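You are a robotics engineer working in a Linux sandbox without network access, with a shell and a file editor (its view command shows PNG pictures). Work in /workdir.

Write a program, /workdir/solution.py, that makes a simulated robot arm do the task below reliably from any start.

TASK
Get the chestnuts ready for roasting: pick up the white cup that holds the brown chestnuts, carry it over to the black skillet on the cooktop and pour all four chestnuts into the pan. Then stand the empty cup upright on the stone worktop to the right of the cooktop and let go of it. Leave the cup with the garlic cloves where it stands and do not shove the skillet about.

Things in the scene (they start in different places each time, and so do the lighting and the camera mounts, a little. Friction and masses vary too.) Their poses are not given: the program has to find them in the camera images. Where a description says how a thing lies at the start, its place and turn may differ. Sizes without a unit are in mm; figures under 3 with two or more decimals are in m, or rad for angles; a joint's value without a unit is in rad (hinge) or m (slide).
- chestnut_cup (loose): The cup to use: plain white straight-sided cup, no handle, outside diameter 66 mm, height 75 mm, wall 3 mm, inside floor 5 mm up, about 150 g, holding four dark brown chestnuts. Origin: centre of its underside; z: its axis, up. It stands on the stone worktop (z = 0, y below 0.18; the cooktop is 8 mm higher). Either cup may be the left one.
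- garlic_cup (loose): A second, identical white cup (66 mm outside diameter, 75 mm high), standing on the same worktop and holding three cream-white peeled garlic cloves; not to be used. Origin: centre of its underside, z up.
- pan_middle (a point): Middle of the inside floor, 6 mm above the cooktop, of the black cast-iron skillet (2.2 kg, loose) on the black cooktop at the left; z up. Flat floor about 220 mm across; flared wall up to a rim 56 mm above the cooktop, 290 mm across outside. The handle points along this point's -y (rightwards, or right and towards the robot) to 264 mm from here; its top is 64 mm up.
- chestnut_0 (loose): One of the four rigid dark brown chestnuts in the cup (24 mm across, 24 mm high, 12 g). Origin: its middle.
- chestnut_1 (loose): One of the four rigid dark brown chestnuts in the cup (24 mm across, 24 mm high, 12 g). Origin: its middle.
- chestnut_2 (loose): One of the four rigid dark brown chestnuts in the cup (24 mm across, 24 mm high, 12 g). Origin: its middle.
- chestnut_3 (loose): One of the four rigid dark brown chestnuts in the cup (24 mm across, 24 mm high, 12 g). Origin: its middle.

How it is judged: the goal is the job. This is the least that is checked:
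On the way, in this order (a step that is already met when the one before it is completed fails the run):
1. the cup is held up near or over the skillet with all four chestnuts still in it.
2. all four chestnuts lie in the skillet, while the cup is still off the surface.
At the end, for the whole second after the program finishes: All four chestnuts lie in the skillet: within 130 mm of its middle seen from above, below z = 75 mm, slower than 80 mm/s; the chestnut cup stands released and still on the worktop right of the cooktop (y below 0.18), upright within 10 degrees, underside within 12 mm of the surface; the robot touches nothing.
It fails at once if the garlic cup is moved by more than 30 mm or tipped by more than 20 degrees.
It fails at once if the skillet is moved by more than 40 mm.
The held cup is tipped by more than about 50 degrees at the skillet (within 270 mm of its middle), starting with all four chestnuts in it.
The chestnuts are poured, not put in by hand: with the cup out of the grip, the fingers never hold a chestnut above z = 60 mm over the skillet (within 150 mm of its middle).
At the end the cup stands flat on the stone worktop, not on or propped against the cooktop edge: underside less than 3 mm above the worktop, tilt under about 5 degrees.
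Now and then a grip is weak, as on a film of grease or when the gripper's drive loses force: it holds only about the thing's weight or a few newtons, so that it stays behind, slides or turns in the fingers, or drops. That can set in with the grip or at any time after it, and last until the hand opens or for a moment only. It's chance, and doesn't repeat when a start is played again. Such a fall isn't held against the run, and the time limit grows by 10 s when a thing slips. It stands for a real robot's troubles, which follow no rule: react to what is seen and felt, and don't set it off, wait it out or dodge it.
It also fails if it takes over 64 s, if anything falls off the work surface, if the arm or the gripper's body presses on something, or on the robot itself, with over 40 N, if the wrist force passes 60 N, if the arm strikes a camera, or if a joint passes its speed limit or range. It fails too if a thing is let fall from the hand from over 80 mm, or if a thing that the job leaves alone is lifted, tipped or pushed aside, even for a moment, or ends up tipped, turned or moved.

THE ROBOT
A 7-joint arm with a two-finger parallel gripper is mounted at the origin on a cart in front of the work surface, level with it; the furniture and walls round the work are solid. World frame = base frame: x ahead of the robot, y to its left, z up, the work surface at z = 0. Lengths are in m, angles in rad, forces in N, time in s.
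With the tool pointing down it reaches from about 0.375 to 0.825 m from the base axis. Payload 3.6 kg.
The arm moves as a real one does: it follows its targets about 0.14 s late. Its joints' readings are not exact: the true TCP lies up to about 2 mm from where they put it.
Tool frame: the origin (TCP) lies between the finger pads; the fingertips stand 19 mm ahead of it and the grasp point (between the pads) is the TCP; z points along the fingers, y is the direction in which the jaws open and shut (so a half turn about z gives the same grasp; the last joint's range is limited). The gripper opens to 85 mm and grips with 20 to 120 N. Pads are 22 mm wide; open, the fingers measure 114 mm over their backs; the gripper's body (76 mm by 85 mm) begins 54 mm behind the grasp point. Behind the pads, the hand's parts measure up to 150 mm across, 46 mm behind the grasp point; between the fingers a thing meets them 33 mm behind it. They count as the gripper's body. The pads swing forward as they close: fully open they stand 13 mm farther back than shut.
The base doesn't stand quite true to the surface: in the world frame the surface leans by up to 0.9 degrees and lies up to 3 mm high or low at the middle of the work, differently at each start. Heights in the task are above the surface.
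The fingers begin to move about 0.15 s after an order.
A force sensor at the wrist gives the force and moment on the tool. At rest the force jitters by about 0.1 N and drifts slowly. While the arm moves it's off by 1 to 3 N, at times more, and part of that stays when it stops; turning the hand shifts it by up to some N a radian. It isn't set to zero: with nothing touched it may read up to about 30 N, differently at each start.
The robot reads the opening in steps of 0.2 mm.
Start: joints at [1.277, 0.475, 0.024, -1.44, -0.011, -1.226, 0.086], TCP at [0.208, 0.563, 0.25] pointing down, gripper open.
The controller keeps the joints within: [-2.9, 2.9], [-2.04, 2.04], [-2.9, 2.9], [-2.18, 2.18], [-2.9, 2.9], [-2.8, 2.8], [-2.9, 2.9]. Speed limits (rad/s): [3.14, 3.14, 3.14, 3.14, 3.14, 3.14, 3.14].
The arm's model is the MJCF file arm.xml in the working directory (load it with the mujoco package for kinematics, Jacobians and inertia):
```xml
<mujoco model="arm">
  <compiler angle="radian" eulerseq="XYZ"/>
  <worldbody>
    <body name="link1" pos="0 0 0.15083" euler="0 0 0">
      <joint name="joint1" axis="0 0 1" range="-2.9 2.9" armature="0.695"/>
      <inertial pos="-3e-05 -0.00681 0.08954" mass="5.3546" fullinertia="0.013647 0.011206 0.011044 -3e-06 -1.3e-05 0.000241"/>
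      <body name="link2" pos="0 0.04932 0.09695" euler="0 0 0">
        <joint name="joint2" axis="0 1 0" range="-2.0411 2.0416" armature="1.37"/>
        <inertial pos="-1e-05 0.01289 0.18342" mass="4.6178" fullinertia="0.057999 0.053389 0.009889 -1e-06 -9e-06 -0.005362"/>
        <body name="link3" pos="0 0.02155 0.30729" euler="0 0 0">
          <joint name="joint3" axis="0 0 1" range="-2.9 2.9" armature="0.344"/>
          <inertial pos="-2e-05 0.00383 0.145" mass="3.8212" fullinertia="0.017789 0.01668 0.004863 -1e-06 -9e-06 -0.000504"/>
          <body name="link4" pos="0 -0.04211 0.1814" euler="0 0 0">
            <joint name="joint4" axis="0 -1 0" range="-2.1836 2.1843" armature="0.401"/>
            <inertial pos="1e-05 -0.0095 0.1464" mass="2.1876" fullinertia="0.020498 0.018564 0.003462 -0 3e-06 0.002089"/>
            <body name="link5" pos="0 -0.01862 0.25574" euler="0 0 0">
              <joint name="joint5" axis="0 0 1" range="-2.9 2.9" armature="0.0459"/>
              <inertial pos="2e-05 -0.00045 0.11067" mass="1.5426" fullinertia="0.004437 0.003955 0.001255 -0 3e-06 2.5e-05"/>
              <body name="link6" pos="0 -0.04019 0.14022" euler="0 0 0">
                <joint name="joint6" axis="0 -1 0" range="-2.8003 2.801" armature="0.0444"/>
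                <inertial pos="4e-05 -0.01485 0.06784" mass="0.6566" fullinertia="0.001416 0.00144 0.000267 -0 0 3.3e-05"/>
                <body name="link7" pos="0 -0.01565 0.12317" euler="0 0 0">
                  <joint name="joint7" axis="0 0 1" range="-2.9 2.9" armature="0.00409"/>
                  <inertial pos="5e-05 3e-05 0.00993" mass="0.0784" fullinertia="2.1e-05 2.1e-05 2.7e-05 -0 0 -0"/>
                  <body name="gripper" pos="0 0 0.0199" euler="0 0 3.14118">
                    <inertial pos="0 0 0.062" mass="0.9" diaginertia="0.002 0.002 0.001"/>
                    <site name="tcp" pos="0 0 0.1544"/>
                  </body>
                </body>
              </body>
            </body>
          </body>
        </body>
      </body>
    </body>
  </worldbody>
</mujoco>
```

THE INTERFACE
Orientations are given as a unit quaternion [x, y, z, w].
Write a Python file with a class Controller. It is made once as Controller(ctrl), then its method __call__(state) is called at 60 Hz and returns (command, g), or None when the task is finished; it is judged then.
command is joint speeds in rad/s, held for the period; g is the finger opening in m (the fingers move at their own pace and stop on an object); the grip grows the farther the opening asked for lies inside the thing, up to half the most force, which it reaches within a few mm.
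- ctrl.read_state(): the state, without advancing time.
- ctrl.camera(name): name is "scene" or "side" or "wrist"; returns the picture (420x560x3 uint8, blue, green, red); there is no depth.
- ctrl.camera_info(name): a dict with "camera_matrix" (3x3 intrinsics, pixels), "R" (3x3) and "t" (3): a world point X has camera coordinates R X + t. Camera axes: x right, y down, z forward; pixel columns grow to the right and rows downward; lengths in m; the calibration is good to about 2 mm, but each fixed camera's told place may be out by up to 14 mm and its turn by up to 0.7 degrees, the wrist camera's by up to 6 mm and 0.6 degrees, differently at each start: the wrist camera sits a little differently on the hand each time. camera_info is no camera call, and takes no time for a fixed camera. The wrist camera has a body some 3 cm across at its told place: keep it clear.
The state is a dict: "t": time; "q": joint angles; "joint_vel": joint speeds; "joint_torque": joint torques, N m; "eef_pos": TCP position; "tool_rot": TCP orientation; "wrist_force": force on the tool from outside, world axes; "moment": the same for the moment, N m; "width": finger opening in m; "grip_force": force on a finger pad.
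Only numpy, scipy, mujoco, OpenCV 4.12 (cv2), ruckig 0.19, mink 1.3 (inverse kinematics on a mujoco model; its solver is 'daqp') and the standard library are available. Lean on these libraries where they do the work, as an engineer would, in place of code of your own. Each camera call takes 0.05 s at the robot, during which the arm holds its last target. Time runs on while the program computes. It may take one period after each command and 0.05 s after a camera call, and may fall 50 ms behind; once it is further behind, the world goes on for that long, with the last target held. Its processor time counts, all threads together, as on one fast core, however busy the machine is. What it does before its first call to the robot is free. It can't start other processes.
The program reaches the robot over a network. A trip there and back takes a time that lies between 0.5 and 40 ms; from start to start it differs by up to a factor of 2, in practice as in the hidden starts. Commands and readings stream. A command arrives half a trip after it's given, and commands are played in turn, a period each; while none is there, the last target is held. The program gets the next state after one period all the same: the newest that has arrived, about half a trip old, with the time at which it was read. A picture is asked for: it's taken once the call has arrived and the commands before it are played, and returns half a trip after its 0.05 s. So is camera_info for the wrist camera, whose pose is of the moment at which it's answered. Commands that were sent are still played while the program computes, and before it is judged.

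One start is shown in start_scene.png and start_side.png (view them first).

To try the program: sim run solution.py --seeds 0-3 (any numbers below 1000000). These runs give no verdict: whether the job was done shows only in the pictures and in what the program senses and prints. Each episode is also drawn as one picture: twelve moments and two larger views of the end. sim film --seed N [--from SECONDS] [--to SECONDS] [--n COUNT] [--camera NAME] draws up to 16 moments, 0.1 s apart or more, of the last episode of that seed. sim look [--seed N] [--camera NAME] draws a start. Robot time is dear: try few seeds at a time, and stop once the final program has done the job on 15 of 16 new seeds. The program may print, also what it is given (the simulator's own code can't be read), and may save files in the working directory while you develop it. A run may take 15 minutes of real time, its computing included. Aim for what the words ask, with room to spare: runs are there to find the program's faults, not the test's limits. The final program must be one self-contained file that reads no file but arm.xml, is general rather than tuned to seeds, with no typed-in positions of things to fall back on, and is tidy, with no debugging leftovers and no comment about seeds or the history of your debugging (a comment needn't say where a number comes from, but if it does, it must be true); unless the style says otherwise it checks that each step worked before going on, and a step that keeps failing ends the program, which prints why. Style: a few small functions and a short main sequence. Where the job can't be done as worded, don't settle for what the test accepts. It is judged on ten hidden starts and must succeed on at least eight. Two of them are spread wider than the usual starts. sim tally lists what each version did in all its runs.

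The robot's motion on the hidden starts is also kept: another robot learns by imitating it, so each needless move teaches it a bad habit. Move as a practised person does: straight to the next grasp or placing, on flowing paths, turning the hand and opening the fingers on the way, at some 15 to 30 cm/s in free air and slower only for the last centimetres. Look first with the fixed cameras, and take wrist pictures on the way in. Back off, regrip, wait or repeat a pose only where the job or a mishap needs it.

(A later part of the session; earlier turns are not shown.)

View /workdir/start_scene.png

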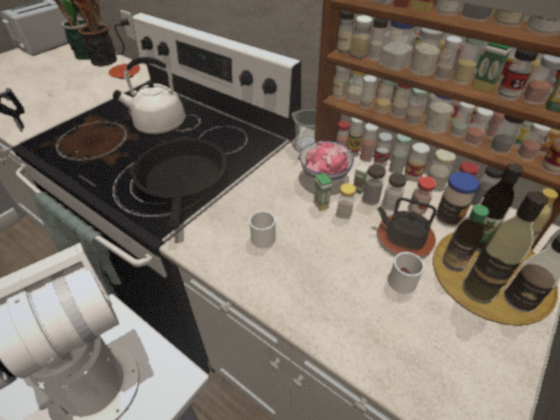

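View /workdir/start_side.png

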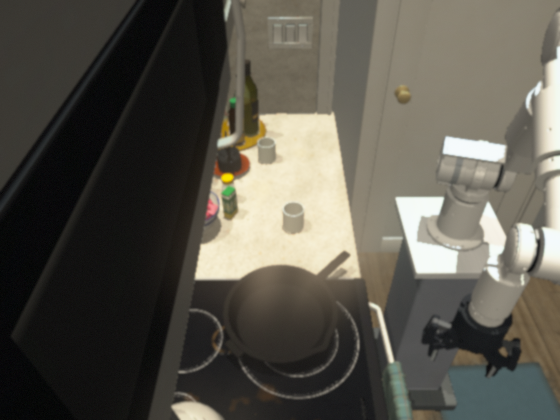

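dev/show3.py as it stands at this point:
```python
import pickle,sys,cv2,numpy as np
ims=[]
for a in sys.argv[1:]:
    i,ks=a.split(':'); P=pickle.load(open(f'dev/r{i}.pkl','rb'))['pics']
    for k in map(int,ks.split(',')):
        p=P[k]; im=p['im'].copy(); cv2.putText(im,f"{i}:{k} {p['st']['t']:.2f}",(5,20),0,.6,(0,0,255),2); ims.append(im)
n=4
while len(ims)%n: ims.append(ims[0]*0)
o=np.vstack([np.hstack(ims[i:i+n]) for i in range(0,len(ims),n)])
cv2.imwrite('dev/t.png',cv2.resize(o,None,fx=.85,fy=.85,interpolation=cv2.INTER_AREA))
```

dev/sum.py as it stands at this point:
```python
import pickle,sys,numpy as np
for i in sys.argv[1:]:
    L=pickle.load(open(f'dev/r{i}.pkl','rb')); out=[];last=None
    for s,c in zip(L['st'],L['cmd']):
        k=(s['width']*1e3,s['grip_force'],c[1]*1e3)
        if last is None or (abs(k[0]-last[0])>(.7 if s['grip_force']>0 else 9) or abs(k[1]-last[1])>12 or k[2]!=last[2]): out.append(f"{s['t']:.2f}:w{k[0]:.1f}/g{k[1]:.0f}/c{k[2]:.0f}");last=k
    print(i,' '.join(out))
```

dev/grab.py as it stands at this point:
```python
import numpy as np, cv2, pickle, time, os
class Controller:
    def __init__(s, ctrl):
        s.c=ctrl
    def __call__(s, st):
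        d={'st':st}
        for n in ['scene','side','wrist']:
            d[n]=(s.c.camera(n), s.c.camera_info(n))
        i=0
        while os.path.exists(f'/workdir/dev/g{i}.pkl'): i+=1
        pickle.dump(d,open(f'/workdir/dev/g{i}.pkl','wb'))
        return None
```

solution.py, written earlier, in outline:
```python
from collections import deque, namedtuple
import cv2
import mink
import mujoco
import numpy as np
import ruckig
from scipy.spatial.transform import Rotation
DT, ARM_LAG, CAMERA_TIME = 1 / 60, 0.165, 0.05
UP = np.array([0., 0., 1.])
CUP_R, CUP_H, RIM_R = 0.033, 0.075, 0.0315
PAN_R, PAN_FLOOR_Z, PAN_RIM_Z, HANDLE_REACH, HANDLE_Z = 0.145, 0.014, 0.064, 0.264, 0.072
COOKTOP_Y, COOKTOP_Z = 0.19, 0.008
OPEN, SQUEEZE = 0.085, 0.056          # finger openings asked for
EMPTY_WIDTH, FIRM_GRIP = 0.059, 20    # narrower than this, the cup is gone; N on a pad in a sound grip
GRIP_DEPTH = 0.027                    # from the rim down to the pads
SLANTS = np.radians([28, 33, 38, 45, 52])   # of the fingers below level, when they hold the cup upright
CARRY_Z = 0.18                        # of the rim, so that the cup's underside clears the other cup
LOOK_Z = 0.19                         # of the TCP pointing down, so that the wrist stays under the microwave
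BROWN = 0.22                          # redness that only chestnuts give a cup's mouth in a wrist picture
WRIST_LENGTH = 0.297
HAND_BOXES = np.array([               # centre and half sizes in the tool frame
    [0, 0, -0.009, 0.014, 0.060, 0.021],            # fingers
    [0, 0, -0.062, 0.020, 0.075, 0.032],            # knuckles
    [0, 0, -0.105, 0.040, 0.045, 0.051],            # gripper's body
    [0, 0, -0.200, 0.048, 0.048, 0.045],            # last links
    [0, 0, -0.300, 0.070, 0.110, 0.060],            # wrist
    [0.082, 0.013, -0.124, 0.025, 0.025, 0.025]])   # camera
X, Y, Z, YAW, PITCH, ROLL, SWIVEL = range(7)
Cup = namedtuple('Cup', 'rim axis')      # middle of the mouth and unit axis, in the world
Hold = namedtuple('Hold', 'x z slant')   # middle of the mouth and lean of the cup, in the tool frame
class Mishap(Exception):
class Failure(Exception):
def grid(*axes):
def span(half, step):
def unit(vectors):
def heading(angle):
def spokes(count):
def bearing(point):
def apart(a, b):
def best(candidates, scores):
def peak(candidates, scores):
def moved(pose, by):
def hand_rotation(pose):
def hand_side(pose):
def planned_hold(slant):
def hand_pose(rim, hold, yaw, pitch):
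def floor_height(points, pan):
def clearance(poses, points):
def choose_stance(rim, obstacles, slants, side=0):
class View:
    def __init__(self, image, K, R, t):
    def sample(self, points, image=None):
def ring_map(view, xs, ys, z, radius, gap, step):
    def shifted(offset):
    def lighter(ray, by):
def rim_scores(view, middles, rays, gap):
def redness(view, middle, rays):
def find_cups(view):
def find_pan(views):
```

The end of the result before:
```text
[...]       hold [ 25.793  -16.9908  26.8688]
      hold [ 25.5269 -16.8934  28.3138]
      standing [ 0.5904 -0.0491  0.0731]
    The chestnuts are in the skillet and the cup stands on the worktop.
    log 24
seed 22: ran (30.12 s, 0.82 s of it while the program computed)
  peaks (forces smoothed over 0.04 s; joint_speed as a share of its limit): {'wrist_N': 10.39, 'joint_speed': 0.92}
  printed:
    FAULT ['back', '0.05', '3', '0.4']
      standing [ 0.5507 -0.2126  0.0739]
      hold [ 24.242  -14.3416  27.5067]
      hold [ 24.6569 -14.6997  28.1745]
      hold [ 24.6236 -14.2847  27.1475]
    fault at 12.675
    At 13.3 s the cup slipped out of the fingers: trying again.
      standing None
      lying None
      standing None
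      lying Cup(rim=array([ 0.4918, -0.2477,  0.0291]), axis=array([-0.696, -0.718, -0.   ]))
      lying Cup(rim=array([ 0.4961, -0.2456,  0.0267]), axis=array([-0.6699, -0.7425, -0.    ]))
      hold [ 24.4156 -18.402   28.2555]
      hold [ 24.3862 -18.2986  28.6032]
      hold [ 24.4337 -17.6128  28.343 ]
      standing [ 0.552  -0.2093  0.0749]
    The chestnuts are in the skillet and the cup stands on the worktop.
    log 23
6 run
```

```bash
cd /workdir; python dev/show3.py 22:0,3,4,5,8,9,10,11,12,13,-1,-2 20:6,7,8,-1 24:7,8,9,10; python dev/sum.py 19 20 22 24
```

View /workdir/dev/t.png

```text
19 0.00:w85.4/g0/c85 4.98:w85.0/g0/c56 5.22:w75.0/g0/c56 5.25:w70.5/g1/c56 5.27:w68.2/g1/c56 5.28:w65.8/g21/c56 5.30:w64.8/g66/c56 8.05:w64.8/g66/c66 8.22:w65.6/g33/c66 10.72:w66.0/g21/c66 16.59:w66.0/g16/c85 16.76:w67.3/g0/c85 16.84:w78.4/g0/c85
20 0.00:w85.4/g0/c85 4.67:w85.0/g0/c56 4.90:w75.0/g0/c56 4.95:w68.2/g2/c56 4.97:w65.8/g1/c56 4.98:w63.5/g54/c56 5.00:w63.5/g72/c56 5.69:w63.5/g72/c65 5.86:w64.4/g6/c65 11.07:w64.8/g3/c85 11.24:w66.2/g7/c85 11.26:w68.4/g7/c85 11.28:w70.7/g6/c85 11.29:w73.0/g5/c85 11.31:w75.2/g4/c85 11.32:w77.3/g3/c85 11.34:w79.6/g3/c85 11.36:w81.6/g3/c85 11.38:w83.7/g3/c85 11.39:w84.7/g3/c85 14.03:w85.0/g0/c56 14.26:w75.0/g0/c56 14.32:w65.8/g20/c56 14.34:w64.8/g67/c56 14.51:w64.1/g58/c56 14.53:w63.3/g72/c56 24.75:w63.3/g73/c85 24.92:w64.6/g0/c85 24.98:w73.7/g0/c85 25.07:w84.1/g0/c85
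22 0.00:w85.4/g0/c85 7.75:w85.0/g0/c56 7.98:w75.0/g0/c56 8.05:w65.8/g0/c56 8.07:w63.5/g49/c56 8.08:w63.3/g71/c56 11.95:w63.3/g70/c65 12.12:w64.3/g14/c65 12.15:w64.6/g2/c65 24.38:w64.6/g0/c85 24.61:w75.0/g0/c85 24.69:w84.5/g0/c85 29.66:w85.0/g0/c56 29.89:w75.0/g0/c56 29.94:w68.2/g2/c56 29.96:w65.8/g20/c56 29.98:w64.8/g66/c56 39.75:w64.3/g66/c85 39.92:w65.8/g13/c85 39.93:w67.9/g0/c85 40.00:w76.9/g0/c85
24 0.00:w85.4/g0/c85 3.98:w85.0/g0/c56 4.22:w75.0/g0/c56 4.28:w65.8/g0/c56 4.30:w63.5/g51/c56 4.32:w63.5/g71/c56 8.26:w63.5/g71/c67 8.43:w64.8/g0/c67 8.44:w66.0/g2/c67 8.66:w66.5/g1/c56 8.82:w65.4/g28/c56 8.84:w64.4/g65/c56 15.18:w64.3/g67/c85 15.34:w65.6/g7/c85 15.41:w74.7/g0/c85 15.49:w84.5/g0/c85 26.32:w85.0/g0/c56 26.56:w75.0/g0/c56 26.59:w70.5/g0/c56 26.61:w68.2/g0/c56 26.62:w66.0/g50/c56 26.64:w65.4/g67/c56 31.05:w65.4/g67/c85 31.22:w66.9/g12/c85 31.30:w77.9/g0/c85 36.75:w85.0/g0/c56 36.98:w75.0/g0/c56 37.03:w68.2/g1/c56 37.05:w65.8/g3/c56 37.07:w64.1/g70/c56 45.93:w64.1/g66/c85 46.10:w65.4/g11/c85 46.18:w76.5/g0/c85
```

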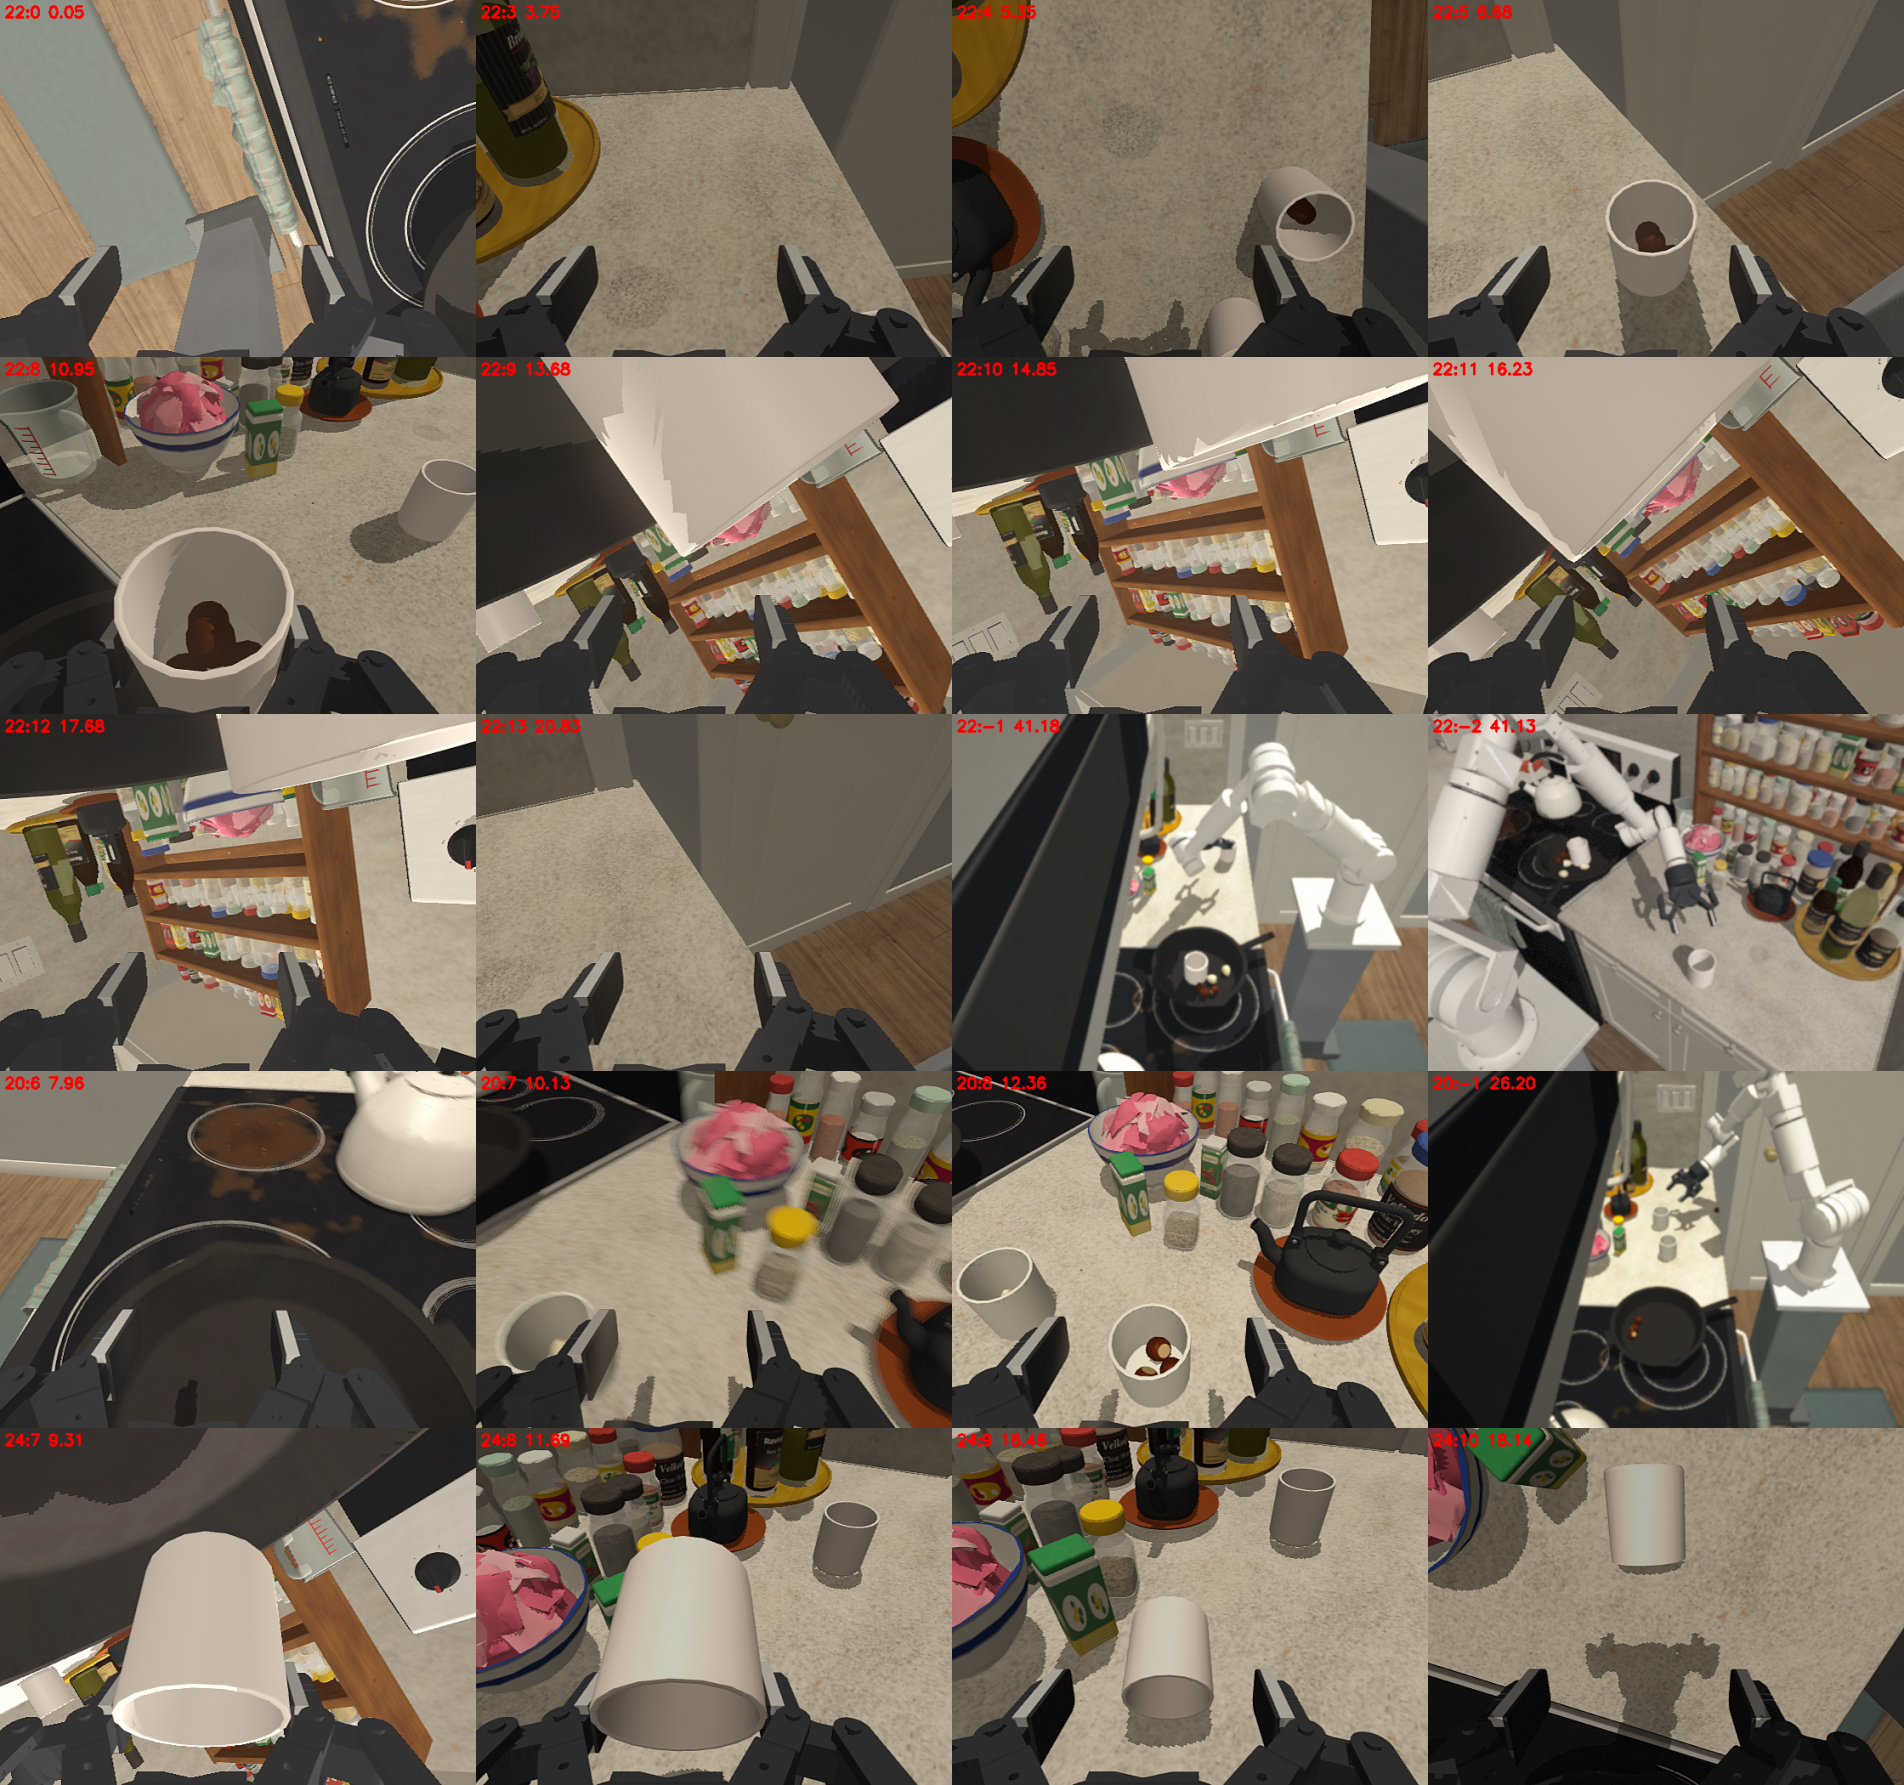

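```bash
cd /workdir; cat > dev/t15.py <<'E'
import sys,pickle,glob; sys.path.insert(0,'.')
from solution import *
np.set_printoptions(precision=3,suppress=True,linewidth=200)
def fv(p): return View(p['im'],p['info']['camera_matrix'],p['info']['R'],p['info']['t'])
def starts():
    for i in range(12):
        d=pickle.load(open(f'dev/g{i}.pkl','rb')); yield f'g{i}',[View(d[n][0],d[n][1]['camera_matrix'],d[n][1]['R'],d[n][1]['t']) for n in('scene','side')]
    for i in range(10,len(glob.glob('dev/r*.pkl'))):
        if i in(12,13,14,18): continue
        P=pickle.load(open(f'dev/r{i}.pkl','rb'))['pics']; yield f'r{i}',[fv(P[1]),fv(P[2])]
def pk(sc,G,n=3):
    sc=sc.copy();o=[]
    for _ in range(n):
        p=best(G,sc);o.append((*p[:2],sc.max()));sc[np.linalg.norm(G-p,axis=-1)<.066]=-9
    return np.array(o)
if __name__=='__main__':
  for n,(view,side) in starts():
    points, rays = ring_map(view, (0.33, 0.68), (-0.52, 0.16), CUP_H, RIM_R, 0.005, 0.002)
    slope = np.hypot(*np.gradient(cv2.GaussianBlur(view.gray, (0, 0), 0.8)))
    cluttered = cv2.blur(view.sample(points, np.minimum(slope / 0.04, 1)), (15, 15))
    scores = rays.mean(0) + rays.reshape(8, 4, *rays.shape[1:]).mean(1).min(0) - 1.2 * cluttered
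    print(n,*pk(scores,points))
    if n=='r22': cv2.imwrite('dev/t.png',cv2.resize(np.hstack([view.image[150:400,150:450],side.image[100:350,150:450]]),None,fx=3,fy=3,interpolation=cv2.INTER_CUBIC))
E
python dev/t15.py
```

View /workdir/dev/t.png

```text
g0 [ 0.514 -0.24   1.279] [ 0.496 -0.074  0.912] [ 0.484 -0.388  0.278]
g1 [ 0.514 -0.014  1.572] [ 0.452 -0.194  1.389] [ 0.638 -0.176  0.431]
g2 [ 0.496 -0.22   1.399] [ 0.506 -0.104  1.196] [ 0.446 -0.288  0.196]
g3 [ 0.478 -0.32   1.195] [ 0.554 -0.078  0.931] [ 0.498 -0.118  0.323]
g4 [ 0.442 -0.102  0.822] [ 0.518 -0.216  0.714] [ 0.488 -0.378  0.3  ]
g5 [0.436 0.002 0.776] [ 0.542 -0.286  0.738] [ 0.488 -0.382  0.199]
g6 [ 0.48  -0.048  0.875] [ 0.556 -0.234  0.724] [ 0.504 -0.372  0.29 ]
g7 [ 0.488 -0.104  1.183] [ 0.56  -0.266  1.033] [ 0.626 -0.36   0.302]
g8 [ 0.554 -0.114  0.956] [ 0.486 -0.314  0.849] [ 0.652 -0.186  0.343]
g9 [ 0.538 -0.032  0.945] [ 0.438 -0.348  0.868] [ 0.424 -0.216  0.235]
g10 [ 0.516 -0.26   1.543] [ 0.484 -0.06   1.463] [ 0.65  -0.166  0.496]
g11 [ 0.476 -0.336  1.671] [ 0.508 -0.014  1.362] [ 0.384 -0.386  0.286]
r10 [ 0.558 -0.282  1.512] [ 0.53  -0.138  1.215] [ 0.486 -0.382  0.243]
r11 [ 0.47  -0.03   1.322] [ 0.596 -0.232  0.957] [ 0.49  -0.384  0.312]
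r15 [ 0.506 -0.002  1.653] [ 0.572 -0.202  1.27 ] [ 0.486 -0.37   0.391]
r16 [0.566 0.02  0.684] [ 0.534 -0.274  0.67 ] [ 0.472 -0.39   0.186]
r17 [ 0.482 -0.026  1.055] [ 0.556 -0.268  0.888] [ 0.644 -0.174  0.246]
r19 [ 0.46  -0.068  1.597] [ 0.546 -0.41   1.186] [ 0.654 -0.164  0.396]
r20 [ 0.496 -0.06   1.419] [ 0.528 -0.23   1.115] [ 0.472 -0.378  0.418]
r21 [ 0.43  -0.254  1.483] [ 0.48  -0.07   1.393] [ 0.646 -0.186  0.379]
r22 [ 0.492 -0.39   0.512] [ 0.356 -0.482  0.225] [ 0.54  -0.314  0.148]
r23 [ 0.53  -0.028  1.038] [ 0.53  -0.214  0.979] [ 0.616 -0.184  0.342]
r24 [ 0.55  -0.326  0.749] [ 0.606 -0.038  0.395] [ 0.44  -0.218  0.199]
```

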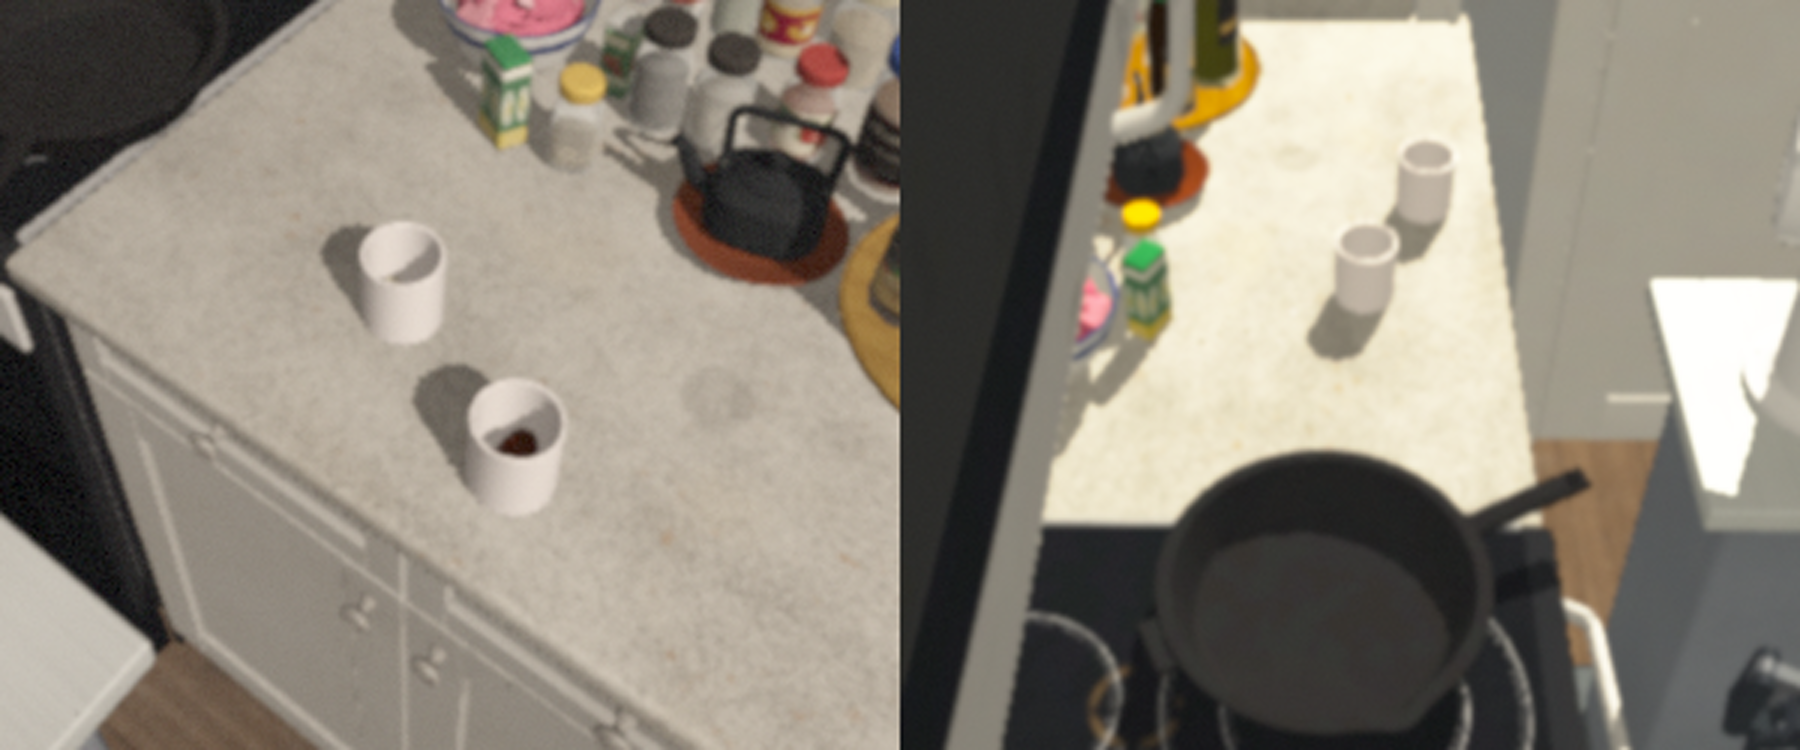

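```bash
cd /workdir; sim run dev/grab.py --seeds 100-131 | grep -c ran; sed -i "s/for i in range(12):/for i in range(len(glob.glob('dev\/g*.pkl'))):/" dev/t15.py
cat > dev/t16.py <<'E'
from t15 import *
import time
out={}
for n,V in starts():
    M=[]
    for view in V:
        points, rays = ring_map(view, (0.31, 0.69), (-0.52, 0.16), CUP_H, RIM_R, 0.005, 0.002)
        slope = np.hypot(*np.gradient(cv2.GaussianBlur(view.gray, (0, 0), 0.8)))
        cl = cv2.blur(view.sample(points, np.minimum(slope / 0.04, 1)), (15, 15))
        P=points.reshape(-1,3)-CUP_H/2*UP
        mid=P[:,None];axes,across,r=cup_frame(view,mid,np.tile(UP,(len(P),1))[:,None])
        normals = unit(np.cross(np.cross(axes, r), view.eye - mid));along = np.linspace(-0.4, 0.4, 6)[:, None] * CUP_H * axes
        edges = [(along + CUP_R * across, across), (along - CUP_R * across, across),(CUP_H / 2 * axes + CUP_R * r, normals), (-CUP_H / 2 * axes + CUP_R * r[:, :9], normals[:, :9])]
        st=np.hstack([view.sample(mid+p+.004*q)-view.sample(mid+p-.004*q) for p,q in edges])
        wall = view.sample(mid[:, None] + CUP_R * r[:, 2:7:2, None] + (along-0*axes)[:, None]*.8)
        sh=points.shape[:2]
        wl=wall.mean((1,2)).reshape(sh)-np.median(wall)
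        M.append(dict(ring=rays.mean(0),rmin=rays.reshape(8,4,*sh).mean(1).min(0),cl=cl,e=np.minimum(abs(st)/.1,1).mean(1).reshape(sh),sp=np.minimum(abs(np.diff(wall))/.025,1).mean((1,2)).reshape(sh),wl=wl))
    out[n]=M
pickle.dump((points,out),open('dev/maps.pk','wb'))
E
python dev/t16.py
cat > dev/t17.py <<'E'
from t15 import *
G,D=pickle.load(open('dev/maps.pk','rb'))
def rep(name,f):
    R={n:pk(f(M),G) for n,M in D.items()}
    g=sorted((round(r[1,2]-r[2,2],2),n) for n,r in R.items())
    print(name,'worst',[(float(a),b) for a,b in g[:6]],'median',g[len(g)//2][0],'2nd min',min(r[1,2] for r in R.values()).round(2),'3rd max',max(r[2,2] for r in R.values()).round(2)); return R
K=np.ones((31,31),np.uint8)
if __name__=='__main__':
  for nm,f in dict(old=lambda m:m['ring']+m['rmin']-1.2*m['cl'],outl=lambda m:m['e']-.5*m['sp'],outl1=lambda m:m['e']-m['sp'],mix=lambda m:m['e']-.5*m['sp']+.5*m['ring'],mix2=lambda m:m['e']-.7*m['sp']+.7*m['ring']-.2*m['cl'],mix3=lambda m:m['e']-m['sp']+m['ring']).items():
    rep(nm+' scene',lambda M:f(M[0]));rep(nm+' side',lambda M:f(M[1]));rep(nm+' both',lambda M:f(M[0])+cv2.dilate(np.float32(f(M[1])),K))
E
python dev/t17.py
```

```text
32
old scene worst [(0.04, 'g23'), (0.08, 'r22'), (0.19, 'g29'), (0.2, 'r24'), (0.41, 'g4'), (0.43, 'g6')] median 0.73 2nd min 0.22 3rd max 0.5
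old side worst [(0.01, 'g22'), (0.03, 'g3'), (0.03, 'g35'), (0.05, 'g14'), (0.05, 'g2'), (0.06, 'g33')] median 0.21 2nd min 0.04 3rd max 0.46
old both worst [(0.05, 'r22'), (0.06, 'g23'), (0.29, 'g29'), (0.37, 'g35'), (0.44, 'r24'), (0.52, 'g30')] median 1.06 2nd min 0.35 3rd max 0.85
outl scene worst [(0.01, 'g1'), (0.01, 'g10'), (0.03, 'g18'), (0.04, 'r15'), (0.05, 'g13'), (0.05, 'g38')] median 0.16 2nd min 0.58 3rd max 0.65
outl side worst [(0.0, 'g28'), (0.02, 'g33'), (0.03, 'g18'), (0.05, 'g23'), (0.08, 'g12'), (0.08, 'g2')] median 0.26 2nd min 0.5 3rd max 0.64
outl both worst [(0.05, 'g30'), (0.06, 'g18'), (0.07, 'g33'), (0.1, 'g22'), (0.15, 'g2'), (0.16, 'g9')] median 0.49 2nd min 1.1 3rd max 1.19
outl1 scene worst [(0.12, 'g9'), (0.13, 'g34'), (0.13, 'r15'), (0.17, 'g15'), (0.18, 'g10'), (0.18, 'g17')] median 0.26 2nd min 0.47 3rd max 0.43
outl1 side worst [(0.02, 'g2'), (0.03, 'g28'), (0.11, 'g33'), (0.12, 'g23'), (0.18, 'g12'), (0.18, 'g18')] median 0.31 2nd min 0.29 3rd max 0.48
outl1 both worst [(0.13, 'g22'), (0.19, 'g2'), (0.26, 'g30'), (0.4, 'g28'), (0.41, 'g12'), (0.46, 'g9')] median 0.63 2nd min 0.7 3rd max 0.84
mix scene worst [(0.07, 'g29'), (0.24, 'g10'), (0.27, 'g23'), (0.28, 'g15'), (0.29, 'g19'), (0.29, 'g42')] median 0.37 2nd min 0.72 3rd max 0.77
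mix side worst [(0.05, 'g2'), (0.07, 'g23'), (0.09, 'g18'), (0.13, 'g28'), (0.16, 'g22'), (0.17, 'g12')] median 0.44 2nd min 0.62 3rd max 0.79
mix both worst [(0.21, 'g2'), (0.24, 'g30'), (0.36, 'g29'), (0.41, 'g23'), (0.44, 'g22'), (0.51, 'g18')] median 0.88 2nd min 1.49 3rd max 1.41
mix2 scene worst [(0.24, 'g29'), (0.43, 'g23'), (0.46, 'r24'), (0.5, 'g42'), (0.51, 'g15'), (0.52, 'g13')] median 0.65 2nd min 0.66 3rd max 0.63
mix2 side worst [(0.09, 'g23'), (0.1, 'g2'), (0.14, 'g18'), (0.16, 'g11'), (0.22, 'g33'), (0.23, 'g35')] median 0.54 2nd min 0.43 3rd max 0.62
mix2 both worst [(0.17, 'g30'), (0.44, 'g29'), (0.48, 'g23'), (0.58, 'g34'), (0.58, 'g8'), (0.73, 'g2')] median 1.2 2nd min 1.26 3rd max 1.45
mix3 scene worst [(0.24, 'g29'), (0.39, 'r24'), (0.49, 'g23'), (0.54, 'g19'), (0.55, 'g3'), (0.56, 'g42')] median 0.7 2nd min 0.82 3rd max 0.88
mix3 side worst [(0.0, 'g2'), (0.09, 'g28'), (0.25, 'g11'), (0.27, 'g23'), (0.3, 'g22'), (0.34, 'g18')] median 0.57 2nd min 0.44 3rd max 0.75
mix3 both worst [(0.28, 'g30'), (0.55, 'g29'), (0.69, 'g34'), (0.78, 'g8'), (0.82, 'g2'), (0.82, 'g23')] median 1.46 2nd min 1.53 3rd max 1.59
```

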